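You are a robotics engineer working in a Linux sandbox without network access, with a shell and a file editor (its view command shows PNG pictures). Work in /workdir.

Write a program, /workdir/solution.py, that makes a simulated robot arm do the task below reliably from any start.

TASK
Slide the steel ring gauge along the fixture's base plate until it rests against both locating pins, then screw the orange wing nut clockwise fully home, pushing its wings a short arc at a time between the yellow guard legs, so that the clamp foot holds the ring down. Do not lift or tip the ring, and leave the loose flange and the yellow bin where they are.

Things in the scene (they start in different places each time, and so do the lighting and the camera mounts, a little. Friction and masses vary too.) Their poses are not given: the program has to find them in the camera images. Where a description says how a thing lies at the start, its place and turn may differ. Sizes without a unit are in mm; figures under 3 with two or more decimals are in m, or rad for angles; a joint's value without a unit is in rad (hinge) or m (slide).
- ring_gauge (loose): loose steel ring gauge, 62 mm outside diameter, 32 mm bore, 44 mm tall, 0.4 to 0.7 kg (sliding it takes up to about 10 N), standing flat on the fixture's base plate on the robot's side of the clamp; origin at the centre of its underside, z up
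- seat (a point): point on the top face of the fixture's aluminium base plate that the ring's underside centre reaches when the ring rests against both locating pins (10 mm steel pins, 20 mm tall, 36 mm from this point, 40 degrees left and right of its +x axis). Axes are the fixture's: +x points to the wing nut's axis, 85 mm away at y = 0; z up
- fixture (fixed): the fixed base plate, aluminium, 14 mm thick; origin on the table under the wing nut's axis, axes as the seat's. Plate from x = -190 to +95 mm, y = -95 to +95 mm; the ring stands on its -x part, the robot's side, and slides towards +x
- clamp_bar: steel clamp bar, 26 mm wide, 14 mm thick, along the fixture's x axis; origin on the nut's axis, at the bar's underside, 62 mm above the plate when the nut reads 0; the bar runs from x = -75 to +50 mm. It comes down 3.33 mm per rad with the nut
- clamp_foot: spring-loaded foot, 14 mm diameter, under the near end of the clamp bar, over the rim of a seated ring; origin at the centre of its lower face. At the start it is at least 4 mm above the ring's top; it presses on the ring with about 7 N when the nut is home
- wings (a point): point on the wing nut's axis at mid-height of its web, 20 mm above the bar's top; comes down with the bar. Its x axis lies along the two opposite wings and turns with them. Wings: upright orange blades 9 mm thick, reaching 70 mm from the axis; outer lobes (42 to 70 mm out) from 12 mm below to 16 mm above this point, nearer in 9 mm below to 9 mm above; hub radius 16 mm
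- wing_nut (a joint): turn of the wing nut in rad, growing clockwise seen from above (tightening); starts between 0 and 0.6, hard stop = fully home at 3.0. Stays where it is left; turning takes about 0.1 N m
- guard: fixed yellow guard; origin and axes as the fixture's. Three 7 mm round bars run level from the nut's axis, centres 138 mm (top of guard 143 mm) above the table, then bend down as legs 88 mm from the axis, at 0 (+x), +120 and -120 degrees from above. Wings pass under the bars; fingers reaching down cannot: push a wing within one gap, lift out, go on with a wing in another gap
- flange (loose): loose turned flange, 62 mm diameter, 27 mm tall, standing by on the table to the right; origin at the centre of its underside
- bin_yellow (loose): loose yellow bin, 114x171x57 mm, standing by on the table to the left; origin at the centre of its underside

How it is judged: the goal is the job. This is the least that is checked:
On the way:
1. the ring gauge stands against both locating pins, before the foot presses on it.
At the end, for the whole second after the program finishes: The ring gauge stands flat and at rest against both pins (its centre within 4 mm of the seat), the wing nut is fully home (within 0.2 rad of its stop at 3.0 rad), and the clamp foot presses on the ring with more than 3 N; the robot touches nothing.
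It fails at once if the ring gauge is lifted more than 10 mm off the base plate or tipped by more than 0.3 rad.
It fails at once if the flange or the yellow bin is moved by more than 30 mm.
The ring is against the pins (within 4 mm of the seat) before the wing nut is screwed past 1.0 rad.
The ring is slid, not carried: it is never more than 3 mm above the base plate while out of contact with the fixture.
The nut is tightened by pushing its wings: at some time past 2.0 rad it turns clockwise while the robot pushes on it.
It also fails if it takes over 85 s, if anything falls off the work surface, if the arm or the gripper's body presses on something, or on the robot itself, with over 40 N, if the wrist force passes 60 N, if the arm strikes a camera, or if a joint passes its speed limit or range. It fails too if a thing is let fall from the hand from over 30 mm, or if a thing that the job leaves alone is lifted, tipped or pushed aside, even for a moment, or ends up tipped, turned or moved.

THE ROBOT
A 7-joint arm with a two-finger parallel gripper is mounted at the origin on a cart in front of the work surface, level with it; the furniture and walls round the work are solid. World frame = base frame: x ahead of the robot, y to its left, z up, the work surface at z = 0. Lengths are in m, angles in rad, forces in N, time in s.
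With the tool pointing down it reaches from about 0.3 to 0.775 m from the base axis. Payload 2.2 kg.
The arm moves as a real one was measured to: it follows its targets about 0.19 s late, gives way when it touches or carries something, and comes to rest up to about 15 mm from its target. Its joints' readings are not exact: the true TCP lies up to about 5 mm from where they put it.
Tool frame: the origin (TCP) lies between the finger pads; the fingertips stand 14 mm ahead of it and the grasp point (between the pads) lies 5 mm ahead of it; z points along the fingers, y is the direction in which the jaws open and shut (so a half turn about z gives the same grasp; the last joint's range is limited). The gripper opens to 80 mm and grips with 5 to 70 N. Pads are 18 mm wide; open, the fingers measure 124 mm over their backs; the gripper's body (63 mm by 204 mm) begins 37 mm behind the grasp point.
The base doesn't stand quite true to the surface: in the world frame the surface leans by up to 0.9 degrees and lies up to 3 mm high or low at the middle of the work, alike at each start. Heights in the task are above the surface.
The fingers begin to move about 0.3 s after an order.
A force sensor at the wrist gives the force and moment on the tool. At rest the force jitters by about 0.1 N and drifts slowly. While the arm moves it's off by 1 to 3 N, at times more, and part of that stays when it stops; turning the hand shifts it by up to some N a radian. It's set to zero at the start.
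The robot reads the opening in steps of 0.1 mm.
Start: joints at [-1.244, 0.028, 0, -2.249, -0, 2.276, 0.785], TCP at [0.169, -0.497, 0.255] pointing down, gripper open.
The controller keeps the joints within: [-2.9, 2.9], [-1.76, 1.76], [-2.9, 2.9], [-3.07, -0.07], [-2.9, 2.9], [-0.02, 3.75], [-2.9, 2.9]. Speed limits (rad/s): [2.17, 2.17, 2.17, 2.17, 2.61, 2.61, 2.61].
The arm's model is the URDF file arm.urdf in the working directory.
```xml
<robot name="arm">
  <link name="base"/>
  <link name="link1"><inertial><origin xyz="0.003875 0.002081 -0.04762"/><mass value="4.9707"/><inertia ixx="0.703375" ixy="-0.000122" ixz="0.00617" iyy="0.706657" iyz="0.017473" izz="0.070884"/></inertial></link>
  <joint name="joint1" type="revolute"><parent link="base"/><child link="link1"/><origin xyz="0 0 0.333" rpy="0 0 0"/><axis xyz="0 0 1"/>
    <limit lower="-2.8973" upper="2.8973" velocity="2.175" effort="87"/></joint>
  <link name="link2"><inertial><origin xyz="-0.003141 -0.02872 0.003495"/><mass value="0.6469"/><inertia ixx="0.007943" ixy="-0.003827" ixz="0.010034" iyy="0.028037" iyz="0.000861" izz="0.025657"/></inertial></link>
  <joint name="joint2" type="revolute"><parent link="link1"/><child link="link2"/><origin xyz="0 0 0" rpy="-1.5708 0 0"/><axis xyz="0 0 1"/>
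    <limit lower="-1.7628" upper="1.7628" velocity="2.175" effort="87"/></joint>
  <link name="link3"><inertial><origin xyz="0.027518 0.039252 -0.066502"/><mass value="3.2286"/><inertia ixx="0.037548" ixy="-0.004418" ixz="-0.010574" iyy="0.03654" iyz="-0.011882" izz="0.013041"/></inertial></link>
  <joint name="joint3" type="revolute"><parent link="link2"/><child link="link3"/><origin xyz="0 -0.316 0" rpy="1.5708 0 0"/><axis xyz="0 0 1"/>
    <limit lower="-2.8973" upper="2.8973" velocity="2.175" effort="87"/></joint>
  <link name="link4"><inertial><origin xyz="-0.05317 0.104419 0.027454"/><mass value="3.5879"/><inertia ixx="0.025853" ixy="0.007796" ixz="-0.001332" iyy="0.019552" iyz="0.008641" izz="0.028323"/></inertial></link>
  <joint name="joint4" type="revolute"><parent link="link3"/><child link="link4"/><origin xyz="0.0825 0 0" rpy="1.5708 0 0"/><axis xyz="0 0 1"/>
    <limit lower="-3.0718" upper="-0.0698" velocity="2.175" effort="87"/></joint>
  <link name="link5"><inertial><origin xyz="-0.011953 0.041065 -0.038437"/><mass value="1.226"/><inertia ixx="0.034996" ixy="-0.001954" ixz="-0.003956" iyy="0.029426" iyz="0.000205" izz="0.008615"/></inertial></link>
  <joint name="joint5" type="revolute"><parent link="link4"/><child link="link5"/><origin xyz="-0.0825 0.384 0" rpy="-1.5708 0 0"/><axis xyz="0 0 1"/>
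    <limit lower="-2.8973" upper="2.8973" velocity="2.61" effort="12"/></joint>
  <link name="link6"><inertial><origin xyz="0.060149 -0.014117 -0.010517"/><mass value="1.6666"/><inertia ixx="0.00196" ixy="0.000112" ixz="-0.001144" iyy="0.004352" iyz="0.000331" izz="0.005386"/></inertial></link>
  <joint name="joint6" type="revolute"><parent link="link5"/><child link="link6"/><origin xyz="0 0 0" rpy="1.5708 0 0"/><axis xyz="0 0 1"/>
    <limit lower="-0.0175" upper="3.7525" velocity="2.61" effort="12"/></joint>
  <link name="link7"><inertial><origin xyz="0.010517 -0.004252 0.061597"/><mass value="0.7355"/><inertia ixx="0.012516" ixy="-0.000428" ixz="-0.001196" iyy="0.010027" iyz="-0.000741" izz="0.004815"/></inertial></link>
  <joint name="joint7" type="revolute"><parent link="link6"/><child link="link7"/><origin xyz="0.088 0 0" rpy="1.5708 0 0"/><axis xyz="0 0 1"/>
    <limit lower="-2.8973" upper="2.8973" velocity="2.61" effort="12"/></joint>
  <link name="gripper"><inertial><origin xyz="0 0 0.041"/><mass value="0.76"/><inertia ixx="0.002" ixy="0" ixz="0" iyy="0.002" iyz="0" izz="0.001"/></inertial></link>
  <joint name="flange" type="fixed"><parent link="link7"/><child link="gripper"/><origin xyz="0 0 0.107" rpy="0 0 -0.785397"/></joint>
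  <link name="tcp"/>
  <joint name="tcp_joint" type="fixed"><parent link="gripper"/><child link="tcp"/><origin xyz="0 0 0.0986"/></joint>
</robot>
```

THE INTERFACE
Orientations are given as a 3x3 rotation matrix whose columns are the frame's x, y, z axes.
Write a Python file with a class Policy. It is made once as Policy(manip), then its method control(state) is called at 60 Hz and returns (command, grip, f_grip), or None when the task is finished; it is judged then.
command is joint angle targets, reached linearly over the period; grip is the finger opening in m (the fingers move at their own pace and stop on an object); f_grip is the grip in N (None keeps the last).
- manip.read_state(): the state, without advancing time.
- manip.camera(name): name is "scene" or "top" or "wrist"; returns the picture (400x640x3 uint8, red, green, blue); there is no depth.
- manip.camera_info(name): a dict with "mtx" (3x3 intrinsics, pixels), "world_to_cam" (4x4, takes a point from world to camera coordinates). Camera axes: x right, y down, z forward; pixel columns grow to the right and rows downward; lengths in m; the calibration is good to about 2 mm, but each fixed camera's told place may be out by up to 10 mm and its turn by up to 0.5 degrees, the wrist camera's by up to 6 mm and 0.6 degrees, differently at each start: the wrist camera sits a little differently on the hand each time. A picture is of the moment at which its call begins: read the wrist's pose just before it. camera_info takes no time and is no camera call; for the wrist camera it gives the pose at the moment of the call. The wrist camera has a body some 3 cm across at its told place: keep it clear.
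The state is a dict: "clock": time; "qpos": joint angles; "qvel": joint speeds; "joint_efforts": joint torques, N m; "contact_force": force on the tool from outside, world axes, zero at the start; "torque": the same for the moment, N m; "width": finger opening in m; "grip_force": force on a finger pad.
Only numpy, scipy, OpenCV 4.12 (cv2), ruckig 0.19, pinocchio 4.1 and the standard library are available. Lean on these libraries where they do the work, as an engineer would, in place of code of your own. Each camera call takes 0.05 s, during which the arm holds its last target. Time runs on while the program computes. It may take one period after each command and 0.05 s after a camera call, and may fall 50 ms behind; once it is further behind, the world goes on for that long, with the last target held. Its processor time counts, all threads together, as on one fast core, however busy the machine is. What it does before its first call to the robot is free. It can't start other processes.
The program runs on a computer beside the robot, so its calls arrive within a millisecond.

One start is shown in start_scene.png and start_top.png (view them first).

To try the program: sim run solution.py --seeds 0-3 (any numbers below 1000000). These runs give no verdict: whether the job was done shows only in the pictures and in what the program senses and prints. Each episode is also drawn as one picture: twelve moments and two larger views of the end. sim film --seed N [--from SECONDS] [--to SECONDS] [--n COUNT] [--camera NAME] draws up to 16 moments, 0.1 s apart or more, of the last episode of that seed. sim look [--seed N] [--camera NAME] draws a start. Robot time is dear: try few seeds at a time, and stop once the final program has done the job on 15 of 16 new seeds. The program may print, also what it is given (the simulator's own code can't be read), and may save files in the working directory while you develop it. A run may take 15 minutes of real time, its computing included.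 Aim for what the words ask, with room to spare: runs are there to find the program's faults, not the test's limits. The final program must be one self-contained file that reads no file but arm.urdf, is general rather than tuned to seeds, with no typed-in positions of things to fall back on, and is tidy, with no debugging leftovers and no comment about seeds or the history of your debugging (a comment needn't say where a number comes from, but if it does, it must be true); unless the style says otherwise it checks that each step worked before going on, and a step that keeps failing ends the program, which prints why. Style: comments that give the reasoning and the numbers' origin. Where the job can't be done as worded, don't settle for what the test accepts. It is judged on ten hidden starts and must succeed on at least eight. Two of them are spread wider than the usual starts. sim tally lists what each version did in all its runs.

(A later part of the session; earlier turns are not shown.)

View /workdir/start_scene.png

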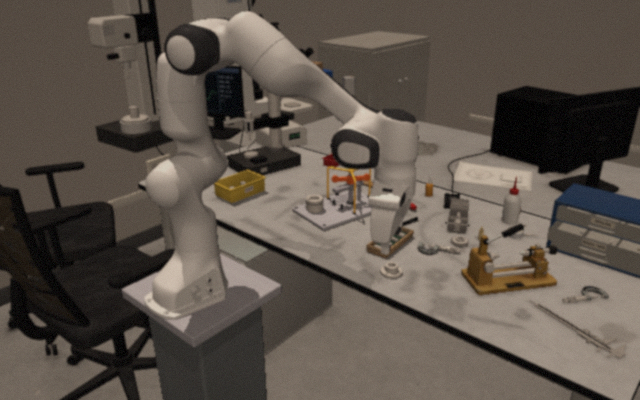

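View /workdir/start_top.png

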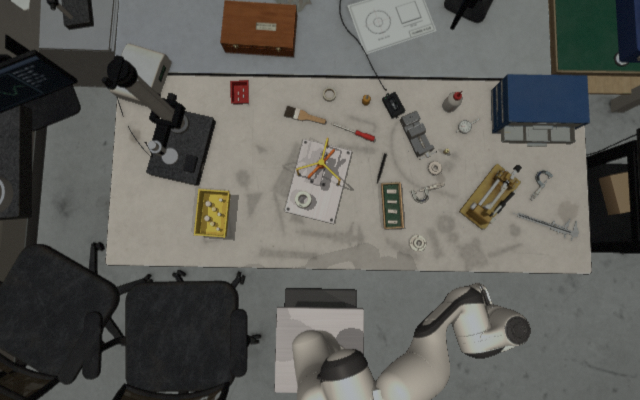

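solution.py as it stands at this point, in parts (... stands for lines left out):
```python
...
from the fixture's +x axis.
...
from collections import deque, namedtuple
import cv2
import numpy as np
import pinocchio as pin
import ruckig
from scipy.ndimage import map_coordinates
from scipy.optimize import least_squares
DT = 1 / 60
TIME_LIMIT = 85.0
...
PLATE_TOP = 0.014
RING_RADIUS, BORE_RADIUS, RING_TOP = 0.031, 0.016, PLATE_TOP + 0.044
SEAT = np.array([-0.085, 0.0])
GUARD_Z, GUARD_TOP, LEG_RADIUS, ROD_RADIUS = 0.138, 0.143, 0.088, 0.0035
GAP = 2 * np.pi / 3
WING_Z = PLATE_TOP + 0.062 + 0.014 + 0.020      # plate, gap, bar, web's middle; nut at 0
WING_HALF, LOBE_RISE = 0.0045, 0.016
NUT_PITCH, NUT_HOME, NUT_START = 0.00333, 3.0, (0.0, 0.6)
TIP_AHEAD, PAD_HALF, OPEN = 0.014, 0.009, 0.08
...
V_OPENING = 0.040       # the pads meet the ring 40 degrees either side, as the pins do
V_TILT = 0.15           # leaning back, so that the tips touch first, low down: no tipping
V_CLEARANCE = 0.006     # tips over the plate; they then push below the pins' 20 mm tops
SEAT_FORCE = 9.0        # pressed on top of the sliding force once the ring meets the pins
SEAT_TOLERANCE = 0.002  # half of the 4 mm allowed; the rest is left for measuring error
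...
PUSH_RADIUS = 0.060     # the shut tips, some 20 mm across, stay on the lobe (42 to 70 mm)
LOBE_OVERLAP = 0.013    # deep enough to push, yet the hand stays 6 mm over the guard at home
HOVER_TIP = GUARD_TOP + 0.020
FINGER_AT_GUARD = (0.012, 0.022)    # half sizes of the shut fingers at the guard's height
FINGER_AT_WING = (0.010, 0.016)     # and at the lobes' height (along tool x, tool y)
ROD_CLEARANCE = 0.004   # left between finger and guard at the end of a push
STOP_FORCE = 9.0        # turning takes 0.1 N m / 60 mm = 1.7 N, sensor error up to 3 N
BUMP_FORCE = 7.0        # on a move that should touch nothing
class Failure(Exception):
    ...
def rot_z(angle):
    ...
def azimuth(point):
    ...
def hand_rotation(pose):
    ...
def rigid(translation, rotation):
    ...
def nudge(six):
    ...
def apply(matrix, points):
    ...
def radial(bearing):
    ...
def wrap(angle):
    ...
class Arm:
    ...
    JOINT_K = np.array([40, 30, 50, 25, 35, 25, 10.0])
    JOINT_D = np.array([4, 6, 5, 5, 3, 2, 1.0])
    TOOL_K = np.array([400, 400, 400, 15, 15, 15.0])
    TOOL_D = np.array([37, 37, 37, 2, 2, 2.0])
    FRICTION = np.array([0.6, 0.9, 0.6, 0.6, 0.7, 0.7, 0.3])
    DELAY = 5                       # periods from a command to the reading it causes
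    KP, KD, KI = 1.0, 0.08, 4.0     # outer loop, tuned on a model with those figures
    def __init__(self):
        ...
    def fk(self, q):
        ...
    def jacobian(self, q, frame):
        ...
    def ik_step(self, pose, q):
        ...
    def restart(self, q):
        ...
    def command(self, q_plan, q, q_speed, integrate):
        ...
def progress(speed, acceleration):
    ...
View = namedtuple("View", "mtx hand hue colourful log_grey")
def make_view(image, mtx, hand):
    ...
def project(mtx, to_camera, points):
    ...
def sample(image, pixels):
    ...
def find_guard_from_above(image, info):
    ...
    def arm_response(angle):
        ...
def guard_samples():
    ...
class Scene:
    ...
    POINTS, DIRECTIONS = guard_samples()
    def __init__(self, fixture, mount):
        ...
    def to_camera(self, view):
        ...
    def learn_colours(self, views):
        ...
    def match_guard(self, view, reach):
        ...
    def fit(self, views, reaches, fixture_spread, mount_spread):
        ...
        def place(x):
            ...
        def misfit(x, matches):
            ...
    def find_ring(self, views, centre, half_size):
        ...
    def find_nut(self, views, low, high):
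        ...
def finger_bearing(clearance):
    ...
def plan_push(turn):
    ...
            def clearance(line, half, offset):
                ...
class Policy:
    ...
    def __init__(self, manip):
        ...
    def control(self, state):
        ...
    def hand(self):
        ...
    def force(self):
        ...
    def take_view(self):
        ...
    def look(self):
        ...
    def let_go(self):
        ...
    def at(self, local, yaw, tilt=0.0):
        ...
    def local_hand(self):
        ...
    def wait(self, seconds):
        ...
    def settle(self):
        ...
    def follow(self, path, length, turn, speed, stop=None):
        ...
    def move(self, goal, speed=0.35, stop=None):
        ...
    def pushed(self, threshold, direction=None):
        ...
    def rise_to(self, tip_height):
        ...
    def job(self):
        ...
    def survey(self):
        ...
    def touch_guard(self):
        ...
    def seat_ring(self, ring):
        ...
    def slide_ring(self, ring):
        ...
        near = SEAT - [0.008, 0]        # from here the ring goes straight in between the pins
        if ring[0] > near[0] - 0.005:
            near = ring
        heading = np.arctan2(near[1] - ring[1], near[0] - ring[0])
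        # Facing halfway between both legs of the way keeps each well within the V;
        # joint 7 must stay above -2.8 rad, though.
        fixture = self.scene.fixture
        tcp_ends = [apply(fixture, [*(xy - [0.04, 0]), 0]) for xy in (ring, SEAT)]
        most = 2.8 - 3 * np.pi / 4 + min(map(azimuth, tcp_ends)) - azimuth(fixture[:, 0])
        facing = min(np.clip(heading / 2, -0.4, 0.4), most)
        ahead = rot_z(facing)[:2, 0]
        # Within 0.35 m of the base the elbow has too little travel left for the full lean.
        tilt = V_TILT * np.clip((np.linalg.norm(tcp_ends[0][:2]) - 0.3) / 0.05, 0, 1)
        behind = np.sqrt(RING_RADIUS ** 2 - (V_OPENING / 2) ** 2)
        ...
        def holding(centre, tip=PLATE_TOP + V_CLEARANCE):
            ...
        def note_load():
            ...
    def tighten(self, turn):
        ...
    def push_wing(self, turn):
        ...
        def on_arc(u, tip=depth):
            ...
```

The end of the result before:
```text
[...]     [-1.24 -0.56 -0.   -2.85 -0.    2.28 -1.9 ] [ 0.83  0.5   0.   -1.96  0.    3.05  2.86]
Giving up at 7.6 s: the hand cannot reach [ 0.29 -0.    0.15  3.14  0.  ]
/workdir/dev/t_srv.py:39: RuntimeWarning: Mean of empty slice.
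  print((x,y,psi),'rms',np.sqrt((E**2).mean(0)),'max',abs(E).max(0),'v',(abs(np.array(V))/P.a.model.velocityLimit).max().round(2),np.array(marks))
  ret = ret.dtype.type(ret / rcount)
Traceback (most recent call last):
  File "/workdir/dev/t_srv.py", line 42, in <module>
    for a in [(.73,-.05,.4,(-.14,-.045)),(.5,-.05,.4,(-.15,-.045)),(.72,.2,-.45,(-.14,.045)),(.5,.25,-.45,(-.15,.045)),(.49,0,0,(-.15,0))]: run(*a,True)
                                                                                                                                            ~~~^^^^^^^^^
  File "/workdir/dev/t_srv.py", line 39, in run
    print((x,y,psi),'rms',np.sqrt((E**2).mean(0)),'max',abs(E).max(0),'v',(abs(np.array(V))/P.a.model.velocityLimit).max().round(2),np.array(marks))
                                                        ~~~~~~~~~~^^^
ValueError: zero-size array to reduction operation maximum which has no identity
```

```bash
cd /workdir; sed -i 's/xy - \[0.04, 0\]/xy - [0.045, 0]/' solution.py
cat > dev/tail.py <<'E'

import pickle,sys
_P=Policy
class Policy(_P):
    def __init__(s,m):
        s.log=[]; s.raw=[]; s.fits=[]; super().__init__(m)
    def take_view(s):
        s.state=s.manip.read_state(); mtx=np.array(s.manip.camera_info("wrist")["mtx"]); im=s.manip.camera("wrist")
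        s.raw.append(dict(im=im,mtx=mtx,hand=s.hand(),t=s.state['clock'],F=s.scene.fixture,M=s.scene.mount,split=s.scene.hue_split))
        return make_view(im,mtx,s.hand())
    def look(s):
        F=s.scene.fixture
        v=yield from super().look()
        s.raw[-1].update(F2=s.scene.fixture)
        print('  look t=%.1f'%s.state['clock'],((np.linalg.inv(F)@s.scene.fixture)[:3,3]*1e3).round(1),len(s.scene.match_guard(v,.002)[0]))
        return v
    def touch_guard(s):
        F=s.scene.fixture
        yield from super().touch_guard()
        print('  touch t=%.1f'%s.state['clock'],((np.linalg.inv(F)@s.scene.fixture)[2,3]*1e3).round(1),'fix',s.scene.fixture[:3,3].round(4),s.scene.fixture[:3,2].round(4),round(azimuth(s.scene.fixture[:,0]),3),'mount',((s.scene.mount-s.raw[0]['M'])[:3,3]*1e3).round(1))
    def control(s,st):
        r=super().control(st)
        if hasattr(s,'scene'):
            Fi=np.linalg.inv(s.scene.fixture)
            s.log.append(np.r_[st['clock'],s.local_hand()*1e3,apply(Fi,s.arm.fk(s.arm.plan[1])[:3,3])*1e3,Fi[:3,:3]@st['contact_force'],s.pose[3],st['width']*1e3,st['torque']])
        if r is None:
            n='dev/run_%03d_%03d.pkl'%tuple(np.round(s.raw[0]['F'][:2,3]*1e3)); print(n); pickle.dump((s.raw,np.array(s.log)),open(n,'wb'))
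        return r
E
cat solution.py dev/tail.py > dev/d.py; sim run dev/d.py --seeds 0
```

```text
seed 0: ran (63.13 s, 0.3 s of it while the program computed)
  peaks (forces smoothed over 0.04 s; joint_speed as a share of its limit): {'wrist_N': 18.39, 'joint_speed': 0.74}
  printed:
    Ring at [-134.   -2.] mm, nut at 0.52 rad
      touch t=10.1 -2.3 fix [0.6686 0.0498 0.004 ] [-0.0161  0.0076  0.9998] -0.288 mount [ 2.5 -3.2  2.3]
      look t=21.6 [-1.1  1.2  0.3] 38
    Ring 1.0 mm from the seat, pins felt: True
      look t=23.0 [ 0.  0. -0.] 45
      look t=27.9 [ 0.6 -0.   0. ] 71
    Nut at 0.97 rad, stop felt: False
      look t=29.3 [-0.  -1.9 -1.7] 67
      look t=35.4 [-0.6  0.2  0.5] 51
    Nut at 1.99 rad, stop felt: False
      look t=38.6 [0.8 1.1 0.4] 62
      look t=44.6 [ 0.2 -0.7 -0.3] 65
    Nut at 2.85 rad, stop felt: True
      look t=45.7 [0.  0.2 0.1] 51
      look t=50.3 [ 0.  -0.2 -0.1] 67
    Nut at 2.85 rad, stop felt: True
      look t=51.4 [0.  0.1 0.1] 51
      look t=56.0 [ 0.  -0.2 -0.1] 66
    Nut at 2.85 rad, stop felt: True
      look t=57.1 [0.1 0.3 0.2] 51
      look t=61.8 [-0.1 -0.2 -0.1] 66
    Nut at 2.85 rad, stop felt: True
    Giving up at 61.8 s: the nut stays at 2.85 rad
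    dev/run_670_055.pkl
seed 0 drawn, picture: /workdir/pics/film_3_0.png
1 run
```

View /workdir/pics/film_3_0.png

```bash
cd /workdir; cat > dev/lg.py <<'E'
import sys,pickle,numpy as np
np.set_printoptions(precision=1,suppress=True,linewidth=200,floatmode='fixed')
R,L=pickle.load(open(sys.argv[1],'rb')); st=int(sys.argv[2])
for rg in sys.argv[3:]:
    a,b=map(float,rg.split('-')); print()
    for l in L[(L[:,0]>a)&(L[:,0]<b)][::st]:
        print('%.2f'%l[0],l[1:4],'err',l[1:4]-l[4:7],'F',l[7:10],'r %.1f brg %.1f yaw %.0f w %.1f'%(np.hypot(*l[1:3]),np.degrees(np.arctan2(-l[2],l[1]))%360,np.degrees(l[10]),l[11]))
E
python3 dev/lg.py dev/run_670_055.pkl 9 8-10 12.5-20 23.5-27.5 30-35 39-44
```

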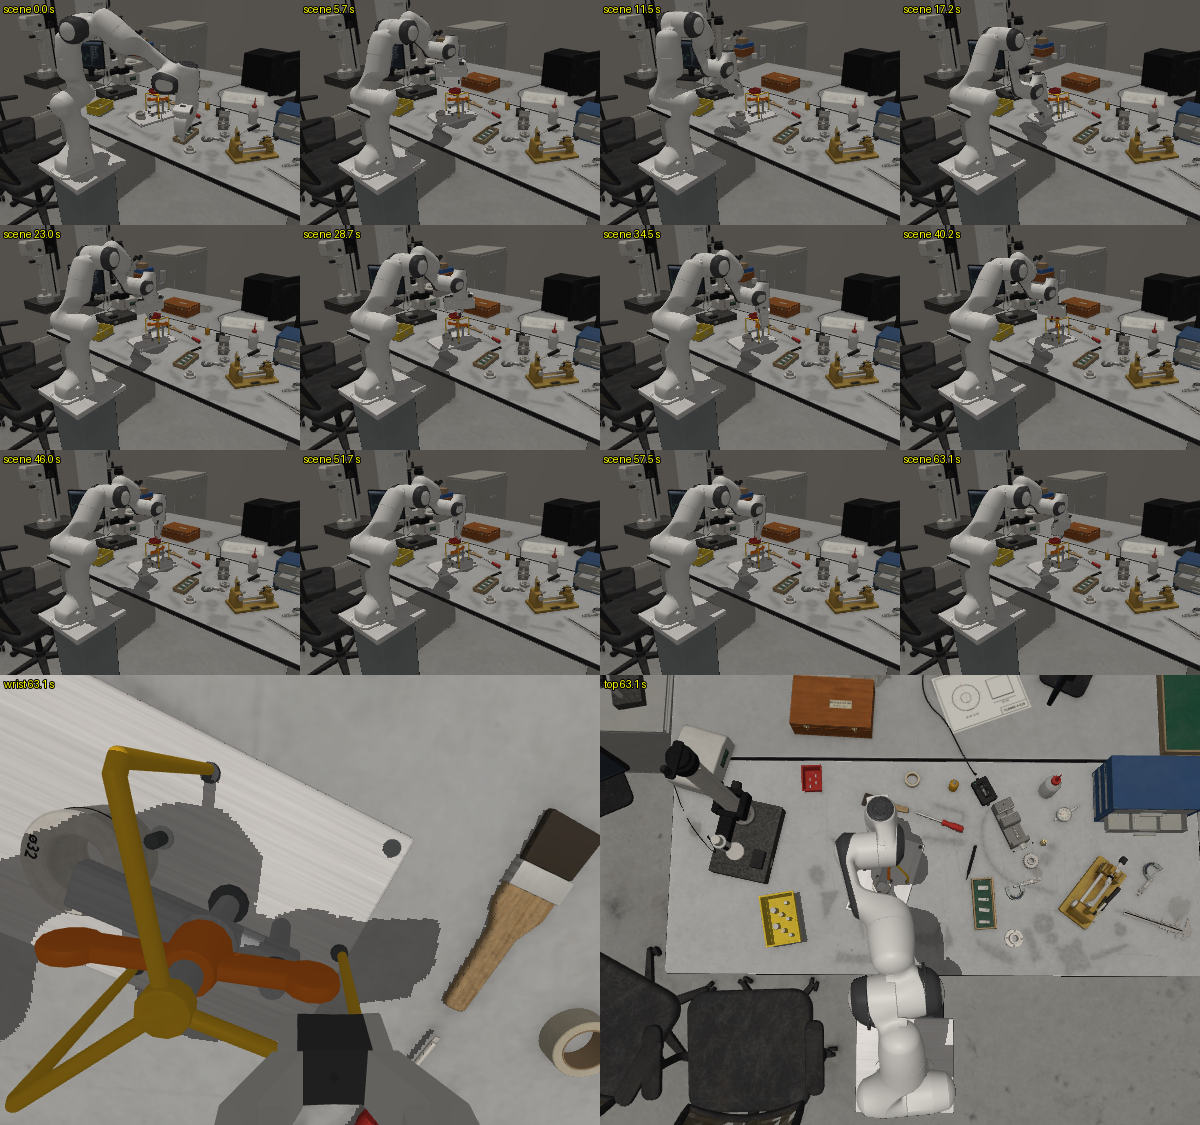

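```text

8.02 [  0.3  -0.1 170.1] err [ 0.3 -0.1  0.2] F [ 0.3 -2.7  0.0] r 0.3 brg 25.4 yaw 110 w 0.5
8.17 [  0.4  -0.1 169.0] err [ 0.4 -0.1  0.9] F [ 0.0 -2.7  0.0] r 0.4 brg 15.7 yaw 110 w 0.5
8.32 [  0.5  -0.1 166.6] err [ 0.5 -0.1  0.3] F [-0.0 -2.9  0.2] r 0.5 brg 8.4 yaw 110 w 0.5
8.47 [  0.6   0.0 164.6] err [0.6 0.0 0.1] F [ 0.1 -3.0 -0.0] r 0.6 brg 359.6 yaw 110 w 0.5
8.62 [  0.7   0.1 162.9] err [0.7 0.1 0.2] F [ 0.3 -3.3 -0.3] r 0.7 brg 355.6 yaw 110 w 0.5
8.77 [  0.5   0.0 161.0] err [0.5 0.0 0.1] F [ 0.5 -2.7 -0.3] r 0.5 brg 357.9 yaw 110 w 0.5
8.92 [  0.4  -0.0 159.2] err [ 0.4 -0.0  0.1] F [ 0.1 -2.9  0.1] r 0.4 brg 1.5 yaw 110 w 0.5
9.07 [  0.3  -0.0 157.4] err [ 0.3 -0.0  0.1] F [-0.1 -3.4 -0.0] r 0.3 brg 5.8 yaw 110 w 0.5
9.22 [  0.1   0.1 155.6] err [0.1 0.1 0.1] F [ 0.1 -3.2 -0.1] r 0.2 brg 337.2 yaw 110 w 0.5
9.37 [  0.2   0.2 154.8] err [0.2 0.2 1.1] F [-0.0 -2.9  1.4] r 0.3 brg 320.6 yaw 110 w 0.5
9.52 [  0.2   0.2 157.0] err [0.0 0.0 0.0] F [-1.4 -3.7  5.0] r 0.3 brg 319.3 yaw 110 w 0.5
9.67 [  0.5   0.3 157.4] err [0.2 0.1 0.1] F [-0.2 -3.2 -0.2] r 0.5 brg 330.2 yaw 110 w 0.5
9.82 [  1.2   0.5 162.0] err [ 0.8  0.3 -1.7] F [ 0.5 -2.6 -0.9] r 1.3 brg 337.7 yaw 110 w 0.5
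9.97 [  1.8   0.6 173.1] err [ 1.2  0.4 -0.5] F [-0.6 -3.0 -0.2] r 1.9 brg 341.3 yaw 110 w 0.5

12.52 [-179.9   -3.6   86.0] err [ 0.3  0.4 -1.1] F [ 1.2 -1.8  0.1] r 179.9 brg 178.8 yaw 165 w 40.1
12.67 [-179.9   -3.8   85.9] err [ 0.3  0.3 -0.6] F [ 1.1 -2.0  0.3] r 179.9 brg 178.8 yaw 165 w 40.1
12.82 [-180.1   -4.2   81.8] err [ 0.0 -0.2  1.3] F [ 1.2 -2.2  0.1] r 180.2 brg 178.6 yaw 165 w 40.1
12.97 [-180.4   -4.5   73.8] err [-0.3 -0.4  0.8] F [ 1.7 -2.2  0.6] r 180.5 brg 178.6 yaw 165 w 40.1
13.12 [-180.2   -4.4   65.8] err [-0.0 -0.3  0.3] F [ 0.8 -1.8  0.3] r 180.2 brg 178.6 yaw 165 w 40.1
13.27 [-180.0   -4.3   58.2] err [ 0.1 -0.3  0.2] F [ 0.8 -2.1 -0.2] r 180.1 brg 178.6 yaw 165 w 40.1
13.42 [-180.1   -4.3   50.7] err [ 0.1 -0.3  0.2] F [ 1.1 -1.5  0.2] r 180.1 brg 178.6 yaw 165 w 40.1
13.57 [-180.0   -4.3   43.2] err [ 0.1 -0.3  0.2] F [ 1.0 -2.1 -0.1] r 180.1 brg 178.6 yaw 165 w 40.1
13.72 [-179.9   -4.3   37.1] err [ 0.2 -0.2 -0.4] F [ 1.2 -1.8 -0.7] r 180.0 brg 178.6 yaw 165 w 40.1
13.87 [-180.0   -4.3   36.5] err [ 0.2 -0.2 -0.6] F [ 1.2 -1.9  0.0] r 180.0 brg 178.6 yaw 165 w 40.1
14.02 [-180.0   -4.3   36.5] err [ 0.2 -0.2 -0.6] F [ 1.2 -1.8  0.3] r 180.0 brg 178.6 yaw 165 w 40.1
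14.17 [-179.2   -4.3   36.8] err [ 0.0 -0.3 -0.3] F [ 0.7 -1.7  0.5] r 179.3 brg 178.6 yaw 165 w 40.1
14.32 [-174.6   -4.5   37.7] err [ 0.3 -0.6  0.5] F [ 0.7 -2.2  0.4] r 174.6 brg 178.5 yaw 165 w 40.1
14.47 [-171.1   -3.6   37.5] err [-0.7  0.2  0.4] F [ 0.4 -1.9  0.9] r 171.1 brg 178.8 yaw 165 w 40.1
14.62 [-168.5   -3.0   37.6] err [-0.4  0.8  0.5] F [ 1.0 -2.1 -0.2] r 168.6 brg 179.0 yaw 165 w 40.1
14.77 [-168.5   -3.0   37.6] err [-0.4  0.8  0.5] F [ 0.8 -1.8 -0.2] r 168.5 brg 179.0 yaw 165 w 40.1
14.92 [-165.9   -3.1   37.4] err [-1.0  0.4  0.4] F [ 0.1 -2.0  0.3] r 166.0 brg 178.9 yaw 165 w 40.1
15.07 [-160.4   -3.3   37.4] err [0.0 0.0 0.3] F [ 0.1 -2.0  0.9] r 160.4 brg 178.8 yaw 165 w 40.1
15.22 [-156.0   -3.4   37.1] err [-0.1 -0.3  0.1] F [ 0.1 -2.2  0.9] r 156.1 brg 178.7 yaw 165 w 40.1
15.37 [-151.7   -3.1   37.1] err [-0.3 -0.2  0.1] F [ 0.1 -2.4  0.5] r 151.7 brg 178.8 yaw 165 w 40.1
15.52 [-147.1   -2.7   37.1] err [-0.2 -0.1  0.0] F [-0.3 -2.5  0.8] r 147.1 brg 178.9 yaw 165 w 40.1
15.67 [-142.6   -2.4   37.0] err [-0.2  0.0  0.0] F [ 0.6 -1.9  0.3] r 142.6 brg 179.0 yaw 165 w 40.1
15.82 [-138.1   -2.1   37.0] err [-0.2  0.1 -0.0] F [-0.0 -2.1  0.6] r 138.1 brg 179.1 yaw 165 w 40.1
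15.97 [-133.6   -1.9   37.0] err [-0.2  0.1 -0.1] F [ 0.1 -1.7  0.5] r 133.6 brg 179.2 yaw 165 w 40.1
16.12 [-129.1   -1.6   36.9] err [-0.1  0.1 -0.1] F [ 0.2 -2.0  0.7] r 129.1 brg 179.3 yaw 165 w 40.1
16.27 [-126.8   -1.4   36.9] err [ 0.4  0.3 -0.0] F [ 0.4 -2.4  0.7] r 126.8 brg 179.4 yaw 165 w 40.1
16.42 [-126.8   -1.4   36.9] err [ 0.3  0.3 -0.0] F [ 0.3 -2.5  0.6] r 126.8 brg 179.4 yaw 165 w 40.1
16.57 [-126.2   -1.4   36.9] err [-0.7  0.3 -0.1] F [-0.1 -2.0  0.7] r 126.2 brg 179.4 yaw 165 w 40.1
16.72 [-124.1   -1.3   36.9] err [-0.4  0.4 -0.0] F [-0.2 -1.6  0.2] r 124.1 brg 179.4 yaw 165 w 40.1
16.87 [-122.2   -1.3   36.9] err [-0.3  0.3 -0.1] F [-0.9 -1.7  1.3] r 122.2 brg 179.4 yaw 165 w 40.1
17.02 [-121.9   -1.2   36.9] err [-1.8  0.5 -0.1] F [-2.1 -1.8  1.3] r 121.9 brg 179.4 yaw 165 w 40.1
17.17 [-121.2   -0.9   36.9] err [-2.9  0.8 -0.1] F [-4.4 -1.5  2.4] r 121.2 brg 179.6 yaw 165 w 40.1
17.32 [-120.9   -0.7   36.9] err [-4.4  0.9 -0.1] F [-6.7 -1.4  3.0] r 120.9 brg 179.6 yaw 165 w 40.1
17.47 [-120.3   -0.5   36.9] err [-5.7  1.2 -0.0] F [-9.7 -0.9  3.7] r 120.3 brg 179.8 yaw 165 w 40.1
17.62 [-119.1    0.8   37.0] err [-6.2  2.5  0.0] F [-10.3   2.0   2.3] r 119.1 brg 180.4 yaw 165 w 40.1
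17.77 [-117.9    1.5   37.0] err [-6.8  3.1  0.0] F [-15.8   1.2   6.2] r 117.9 brg 180.7 yaw 165 w 40.1
17.92 [-118.0    1.7   37.0] err [-6.9  1.0  0.0] F [-14.9  -0.6   6.1] r 118.0 brg 180.8 yaw 165 w 40.1
18.07 [-117.9    1.9   37.0] err [-6.8 -1.4  0.1] F [-14.7  -1.7   6.0] r 117.9 brg 180.9 yaw 165 w 40.1
18.22 [-117.9    1.7   37.0] err [-6.8 -0.1  0.1] F [-14.8  -0.3   6.2] r 117.9 brg 180.8 yaw 165 w 40.1
18.37 [-117.9    1.4   37.0] err [-6.8  3.9  0.0] F [-14.7   2.8   6.2] r 117.9 brg 180.7 yaw 165 w 40.1
18.52 [-118.0    1.1   36.9] err [-6.9  7.2 -0.0] F [-14.3   5.2   6.2] r 118.0 brg 180.5 yaw 165 w 40.1
18.67 [-118.0    1.1   36.9] err [-6.9  7.2 -0.0] F [-14.2   4.5   6.1] r 118.0 brg 180.5 yaw 165 w 40.1
18.82 [-118.0    1.3   37.0] err [-6.9  3.9  0.0] F [-14.3   1.9   5.7] r 118.0 brg 180.6 yaw 165 w 40.1
18.97 [-119.0    1.8   36.8] err [-1.0  0.6 -0.2] F [-1.1 -3.3  1.4] r 119.0 brg 180.9 yaw 165 w 40.1
19.12 [-121.0    1.5   36.9] err [ 0.8  0.3 -1.4] F [ 1.4 -2.0  0.4] r 121.1 brg 180.7 yaw 165 w 40.1
19.27 [-126.5    1.0   39.3] err [ 1.9  0.0 -1.2] F [ 0.7 -2.2 -0.2] r 126.5 brg 180.5 yaw 165 w 40.1
19.42 [-129.4    1.3   40.8] err [ 0.5  0.3 -0.2] F [ 1.8 -1.7  0.1] r 129.4 brg 180.6 yaw 165 w 40.1
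19.57 [-129.1    1.4   42.3] err [ 0.8  0.4 -0.7] F [ 1.7 -2.0 -0.8] r 129.1 brg 180.6 yaw 165 w 40.1
19.72 [-128.6    1.5   54.1] err [ 1.0  0.5 -1.6] F [ 0.8 -2.3 -1.1] r 128.6 brg 180.6 yaw 165 w 40.1
19.87 [-128.1    1.4   79.8] err [ 1.1  0.5 -1.3] F [ 0.8 -3.2 -1.4] r 128.1 brg 180.6 yaw 165 w 40.1

23.52 [-59.3  -1.3 166.2] err [ 0.7  0.9 -1.0] F [-0.7 -2.2 -0.5] r 59.3 brg 178.8 yaw 76 w 0.5
23.67 [-59.3  -1.4 166.0] err [ 0.7  0.8 -0.7] F [-0.8 -2.9  0.1] r 59.3 brg 178.7 yaw 76 w 0.5
23.82 [-59.7  -1.8 162.1] err [0.2 0.4 0.8] F [-0.1 -2.5  0.1] r 59.8 brg 178.3 yaw 76 w 0.5
23.97 [-60.0  -2.1 154.0] err [-0.0  0.1  0.2] F [-0.7 -2.9 -0.5] r 60.0 brg 178.0 yaw 76 w 0.5
24.12 [-59.7  -1.9 146.3] err [0.3 0.2 0.0] F [-0.6 -2.1  0.2] r 59.7 brg 178.1 yaw 76 w 0.5
24.27 [-59.7  -2.0 138.9] err [0.3 0.2 0.2] F [-0.3 -2.6  0.1] r 59.7 brg 178.1 yaw 76 w 0.5
24.42 [-59.7  -2.0 131.4] err [0.3 0.1 0.1] F [-0.7 -2.8  0.4] r 59.7 brg 178.1 yaw 76 w 0.5
24.57 [-59.6  -2.0 124.4] err [ 0.4  0.1 -0.2] F [-0.5 -2.1 -0.0] r 59.6 brg 178.1 yaw 76 w 0.5
24.72 [-59.8  -2.1 123.0] err [ 0.2  0.1 -0.5] F [-1.2 -2.6  0.1] r 59.8 brg 178.0 yaw 76 w 0.5
24.87 [-59.8  -2.1 123.0] err [ 0.2 -0.0 -0.5] F [-0.9 -2.5  0.2] r 59.8 brg 178.0 yaw 75 w 0.5
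25.02 [-60.0  -1.6 123.0] err [ 0.0 -1.5 -0.5] F [-0.6 -3.5 -0.2] r 60.0 brg 178.5 yaw 69 w 0.5
25.17 [-60.1   2.6 123.8] err [-0.3 -2.1  0.3] F [-0.8 -3.1  0.1] r 60.2 brg 182.5 yaw 62 w 0.5
25.32 [-59.9   9.2 124.1] err [-0.7 -0.6  0.6] F [-1.3 -2.8  0.2] r 60.6 brg 188.8 yaw 55 w 0.5
25.47 [-58.7  14.8 123.6] err [-0.6 -0.2  0.1] F [-1.0 -2.0 -0.1] r 60.6 brg 194.1 yaw 48 w 0.5
25.62 [-57.6  19.1 123.5] err [-1.1 -0.9  0.0] F [-2.2 -3.7 -0.0] r 60.7 brg 198.3 yaw 41 w 0.5
25.77 [-56.1  24.0 123.3] err [-1.5 -0.9 -0.2] F [-2.8 -2.5  0.8] r 61.0 brg 203.1 yaw 33 w 0.5
25.92 [-53.5  29.7 123.1] err [-1.3  0.1 -0.4] F [-2.7 -1.9 -0.5] r 61.2 brg 209.0 yaw 26 w 0.5
26.07 [-50.7  34.7 122.8] err [-1.3  0.7 -0.7] F [-3.4 -2.0  0.0] r 61.4 brg 214.4 yaw 19 w 0.5
26.22 [-47.6  38.8 122.8] err [-1.1  1.0 -0.7] F [-3.6 -1.0 -1.4] r 61.4 brg 219.2 yaw 14 w 0.5
26.37 [-45.7  40.5 123.0] err [-0.4  1.2 -0.5] F [-2.7 -1.5 -0.7] r 61.1 brg 221.6 yaw 14 w 0.5
26.52 [-45.6  40.4 123.1] err [ 0.0 -0.0 -0.0] F [-3.2 -1.3 -0.1] r 60.9 brg 221.6 yaw 13 w 0.5
26.67 [-45.6  40.4 123.0] err [ 0.2  0.3 -0.1] F [-2.2 -1.1  0.1] r 60.9 brg 221.5 yaw 15 w 0.5
26.82 [-45.5  39.0 122.7] err [ 1.5  1.1 -0.6] F [-1.9 -1.8  0.2] r 59.9 brg 220.6 yaw 19 w 0.5
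26.97 [-47.1  36.6 122.5] err [ 0.9  0.5 -1.0] F [-1.9 -1.9  0.0] r 59.6 brg 217.8 yaw 20 w 0.5
27.12 [-47.2  36.4 122.9] err [ 0.8  0.4 -0.7] F [-1.4 -1.2 -0.5] r 59.6 brg 217.6 yaw 20 w 0.5
27.27 [-46.5  36.6 127.3] err [ 1.4  0.7 -1.0] F [-0.9 -1.5 -1.3] r 59.2 brg 218.2 yaw 20 w 0.5
27.42 [-46.8  36.3 143.6] err [ 0.9  0.4 -0.8] F [-1.7 -1.6 -0.1] r 59.2 brg 217.8 yaw 20 w 0.5

30.02 [ 54.7 -24.0 166.4] err [-0.3 -0.0 -0.0] F [-0.9 -2.5  0.2] r 59.7 brg 23.7 yaw 73 w 0.5
30.17 [ 55.1 -23.8 161.3] err [0.1 0.2 0.9] F [-0.3 -2.5  0.4] r 60.0 brg 23.4 yaw 73 w 0.5
30.32 [ 55.0 -23.8 152.8] err [-0.0  0.2 -0.1] F [-0.6 -2.6 -0.1] r 59.9 brg 23.4 yaw 73 w 0.5
30.47 [ 55.1 -23.7 145.4] err [0.1 0.3 0.0] F [-0.4 -2.7 -0.1] r 60.0 brg 23.3 yaw 73 w 0.5
30.62 [ 55.3 -23.8 138.2] err [0.3 0.2 0.3] F [-0.8 -2.9 -0.0] r 60.2 brg 23.3 yaw 73 w 0.5
30.77 [ 55.3 -23.9 130.5] err [0.3 0.1 0.1] F [-1.3 -2.4  0.1] r 60.3 brg 23.3 yaw 73 w 0.5
30.92 [ 55.3 -24.0 123.0] err [ 0.3  0.0 -0.0] F [-0.7 -2.9 -0.3] r 60.3 brg 23.4 yaw 73 w 0.5
31.07 [ 55.2 -24.0 119.6] err [ 0.2  0.0 -0.4] F [-0.5 -2.7 -0.4] r 60.2 brg 23.5 yaw 73 w 0.5
31.22 [ 55.2 -24.0 119.6] err [ 0.2  0.0 -0.4] F [-0.3 -2.6  0.0] r 60.2 brg 23.5 yaw 73 w 0.5
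31.37 [ 54.9 -24.8 119.3] err [ 0.3  0.0 -0.7] F [-1.1 -2.4 -0.0] r 60.3 brg 24.3 yaw 69 w 0.5
31.52 [ 53.6 -29.2 119.0] err [ 0.7 -0.9 -1.0] F [-1.3 -2.4  0.9] r 61.0 brg 28.6 yaw 62 w 0.5
31.67 [ 50.7 -33.6 119.5] err [ 0.4 -0.8 -0.5] F [-0.3 -1.8 -0.0] r 60.8 brg 33.5 yaw 54 w 0.5
31.82 [ 48.3 -37.1 119.9] err [ 1.2 -0.0 -0.1] F [ 1.5 -1.3 -0.4] r 60.9 brg 37.5 yaw 47 w 0.5
31.97 [ 45.2 -41.8 119.7] err [ 1.4 -0.7 -0.3] F [ 0.3 -2.1 -0.8] r 61.5 brg 42.8 yaw 39 w 0.5
32.12 [ 41.0 -45.4 119.8] err [ 1.0 -0.7 -0.3] F [ 0.5 -2.2 -0.5] r 61.2 brg 47.9 yaw 31 w 0.5
32.27 [ 36.6 -48.5 120.0] err [ 0.7 -0.4 -0.0] F [ 1.2 -2.3 -0.5] r 60.7 brg 53.0 yaw 23 w 0.5
32.42 [ 32.0 -51.7 120.0] err [ 0.4 -0.7 -0.1] F [ 0.4 -2.5  0.2] r 60.8 brg 58.3 yaw 15 w 0.5
32.57 [ 27.2 -54.3 119.9] err [ 0.1 -0.7 -0.1] F [ 0.7 -2.4 -0.1] r 60.7 brg 63.4 yaw 8 w 0.5
32.72 [ 22.2 -56.2 119.9] err [-0.1 -0.5 -0.1] F [ 1.0 -2.0  0.4] r 60.5 brg 68.5 yaw -0 w 0.5
32.87 [ 17.0 -57.8 119.9] err [-0.2 -0.4 -0.1] F [ 0.9 -2.8 -0.7] r 60.3 brg 73.6 yaw -8 w 0.5
33.02 [ 11.9 -59.3 119.8] err [-0.3 -0.5 -0.2] F [ 0.3 -2.6 -0.8] r 60.5 brg 78.7 yaw -16 w 0.5
33.17 [  6.7 -60.6 119.6] err [-0.3 -1.0 -0.4] F [ 1.1 -1.5 -0.3] r 61.0 brg 83.7 yaw -23 w 0.5
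33.32 [  1.5 -61.2 119.5] err [-0.3 -1.2 -0.5] F [ 0.9 -1.8 -0.5] r 61.2 brg 88.6 yaw -31 w 0.5
33.47 [ -4.3 -60.4 119.7] err [-0.8 -0.5 -0.4] F [-0.6 -1.4 -0.2] r 60.5 brg 94.0 yaw -39 w 0.5
33.62 [ -9.6 -59.4 119.8] err [-1.1 -0.0 -0.3] F [ 0.1 -0.7 -1.0] r 60.2 brg 99.2 yaw -45 w 0.5
33.77 [-12.5 -59.1 119.7] err [-1.3 -0.2 -0.4] F [ 0.3 -1.4 -0.9] r 60.5 brg 101.9 yaw -47 w 0.5
33.92 [-12.7 -59.1 119.7] err [0.0 0.0 0.0] F [-0.1 -1.8 -0.3] r 60.4 brg 102.1 yaw -47 w 0.5
34.07 [-12.5 -59.2 119.7] err [ 0.1 -0.1  0.0] F [-0.6 -0.3  0.1] r 60.5 brg 101.9 yaw -46 w 0.5
34.22 [-11.0 -58.8 120.0] err [-0.3  0.5  0.1] F [-1.3 -0.5 -0.4] r 59.8 brg 100.6 yaw -43 w 0.5
34.37 [ -8.1 -58.5 119.9] err [ 0.1  0.9 -0.1] F [-0.3 -0.3  0.2] r 59.1 brg 97.8 yaw -41 w 0.5
34.52 [ -7.3 -59.0 119.8] err [ 0.4  0.5 -0.2] F [-0.7 -0.2  0.3] r 59.5 brg 97.0 yaw -41 w 0.5
34.67 [ -7.3 -59.1 120.8] err [ 0.4  0.4 -1.3] F [-0.9  0.2  0.0] r 59.5 brg 97.0 yaw -41 w 0.5
34.82 [ -7.2 -59.3 132.3] err [ 0.2  0.3 -2.3] F [-1.0  0.6 -0.5] r 59.7 brg 96.9 yaw -41 w 0.5
34.97 [ -6.2 -59.3 155.0] err [ 0.8  0.4 -0.1] F [-0.7 -1.1  0.0] r 59.6 brg 96.0 yaw -41 w 0.5

39.02 [ -8.0  58.4 169.7] err [-0.3 -0.8  0.4] F [ 1.6 -1.2 -0.2] r 58.9 brg 262.2 yaw 194 w 0.5
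39.17 [ -8.0  58.8 166.3] err [-0.3 -0.7 -0.7] F [ 0.9 -0.8 -0.5] r 59.4 brg 262.3 yaw 194 w 0.5
39.32 [ -7.8  59.0 165.8] err [-0.2 -0.5  0.3] F [ 1.3 -1.2  0.4] r 59.5 brg 262.5 yaw 194 w 0.5
39.47 [ -7.2  59.3 159.4] err [ 0.4 -0.2  0.7] F [ 0.5 -1.2  0.0] r 59.8 brg 263.0 yaw 194 w 0.5
39.62 [ -7.0  59.6 151.1] err [ 0.7  0.1 -0.1] F [ 2.0 -0.5  0.6] r 60.0 brg 263.3 yaw 194 w 0.5
39.77 [ -6.8  59.8 143.8] err [0.8 0.3 0.1] F [ 1.3 -1.6  0.0] r 60.2 brg 263.5 yaw 194 w 0.5
39.92 [ -6.8  59.9 136.5] err [0.9 0.4 0.3] F [ 1.8 -1.2  0.1] r 60.3 brg 263.6 yaw 194 w 0.5
40.07 [ -6.8  60.0 128.9] err [0.8 0.5 0.2] F [ 0.9 -1.3 -0.5] r 60.4 brg 263.5 yaw 194 w 0.5
40.22 [ -6.9  60.0 121.3] err [0.7 0.5 0.1] F [ 1.4 -1.3  0.0] r 60.4 brg 263.4 yaw 194 w 0.5
40.37 [ -7.1  60.0 116.7] err [ 0.5  0.5 -0.4] F [ 1.5 -1.0 -0.5] r 60.5 brg 263.3 yaw 194 w 0.5
40.52 [ -7.2  60.0 116.5] err [ 0.4  0.5 -0.5] F [ 1.4 -1.0  0.1] r 60.4 brg 263.2 yaw 193 w 0.5
40.67 [ -7.2  60.0 116.5] err [-0.1  0.4 -0.5] F [ 1.6 -1.2  0.2] r 60.4 brg 263.2 yaw 191 w 0.5
40.82 [ -5.9  60.4 117.0] err [-2.1  0.5 -0.0] F [ 0.9 -1.4  0.1] r 60.7 brg 264.4 yaw 184 w 0.5
40.97 [ -0.6  60.6 118.0] err [-1.9  0.6  0.9] F [ 1.8 -1.8 -0.2] r 60.6 brg 269.4 yaw 176 w 0.5
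41.12 [  5.4  60.1 117.5] err [-1.1  0.4  0.5] F [-0.2 -0.5  1.0] r 60.3 brg 275.2 yaw 169 w 0.5
41.27 [  9.7  60.5 117.4] err [-2.0  1.6  0.4] F [ 0.1 -0.9  0.1] r 61.2 brg 279.1 yaw 161 w 0.5
41.42 [ 15.7  59.4 117.1] err [-1.1  1.8  0.1] F [ 1.2  0.4 -1.1] r 61.4 brg 284.9 yaw 153 w 0.5
41.57 [ 21.4  57.8 116.7] err [-0.3  1.9 -0.3] F [ 0.8 -0.6  0.0] r 61.6 brg 290.3 yaw 145 w 0.5
41.72 [ 26.5  55.0 116.7] err [-0.1  1.2 -0.3] F [ 0.5 -0.4 -0.7] r 61.0 brg 295.7 yaw 138 w 0.5
41.87 [ 31.3  52.0 116.7] err [ 0.1  0.7 -0.3] F [-0.0 -0.2  0.2] r 60.7 brg 301.0 yaw 130 w 0.5
42.02 [ 35.7  49.1 116.7] err [ 0.1  0.7 -0.3] F [ 0.6  0.3 -1.6] r 60.7 brg 306.0 yaw 122 w 0.5
42.17 [ 39.8  45.6 116.6] err [ 0.2  0.6 -0.4] F [ 0.7 -0.6 -1.0] r 60.6 brg 311.1 yaw 115 w 0.5
42.32 [ 43.7  41.8 116.6] err [ 0.3  0.4 -0.4] F [ 0.7 -0.7 -1.0] r 60.5 brg 316.3 yaw 107 w 0.5
42.47 [ 47.2  37.9 116.6] err [ 0.3  0.4 -0.4] F [ 0.2 -0.9 -2.0] r 60.5 brg 321.3 yaw 99 w 0.5
42.62 [ 50.3  33.6 116.6] err [ 0.3  0.3 -0.4] F [ 0.5  0.0 -1.0] r 60.5 brg 326.3 yaw 92 w 0.5
42.77 [ 53.0  29.1 116.7] err [ 0.3  0.4 -0.3] F [-0.6  7.1 -3.0] r 60.5 brg 331.2 yaw 84 w 0.5
42.92 [ 53.9  29.9 116.8] err [0.0 0.0 0.0] F [ 0.5  7.9 -3.6] r 61.7 brg 331.0 yaw 81 w 0.5
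43.07 [ 54.1  32.3 116.6] err [ 0.2  2.3 -0.2] F [-0.4 -1.7  0.8] r 63.0 brg 329.2 yaw 82 w 0.5
43.22 [ 54.6  30.9 116.5] err [ 1.4  0.4 -0.3] F [-1.3 -2.1  0.7] r 62.7 brg 330.5 yaw 87 w 0.5
43.37 [ 53.1  32.1 116.2] err [ 1.5  0.2 -0.7] F [-0.3 -2.2 -0.5] r 62.0 brg 328.9 yaw 93 w 0.5
43.52 [ 51.2  32.9 116.5] err [ 1.0 -0.2 -0.4] F [-0.2 -2.5 -0.0] r 60.9 brg 327.3 yaw 96 w 0.5
43.67 [ 50.9  33.0 116.8] err [ 1.0 -0.3 -0.2] F [-0.2 -2.9 -0.1] r 60.7 brg 327.0 yaw 96 w 0.5
43.82 [ 50.9  33.1 117.4] err [ 1.0 -0.3 -0.6] F [ 0.1 -2.7 -0.8] r 60.7 brg 327.0 yaw 96 w 0.5
43.97 [ 51.0  33.0 126.8] err [ 1.0 -0.3 -0.9] F [-0.1 -2.6 -0.3] r 60.8 brg 327.1 yaw 96 w 0.5
```

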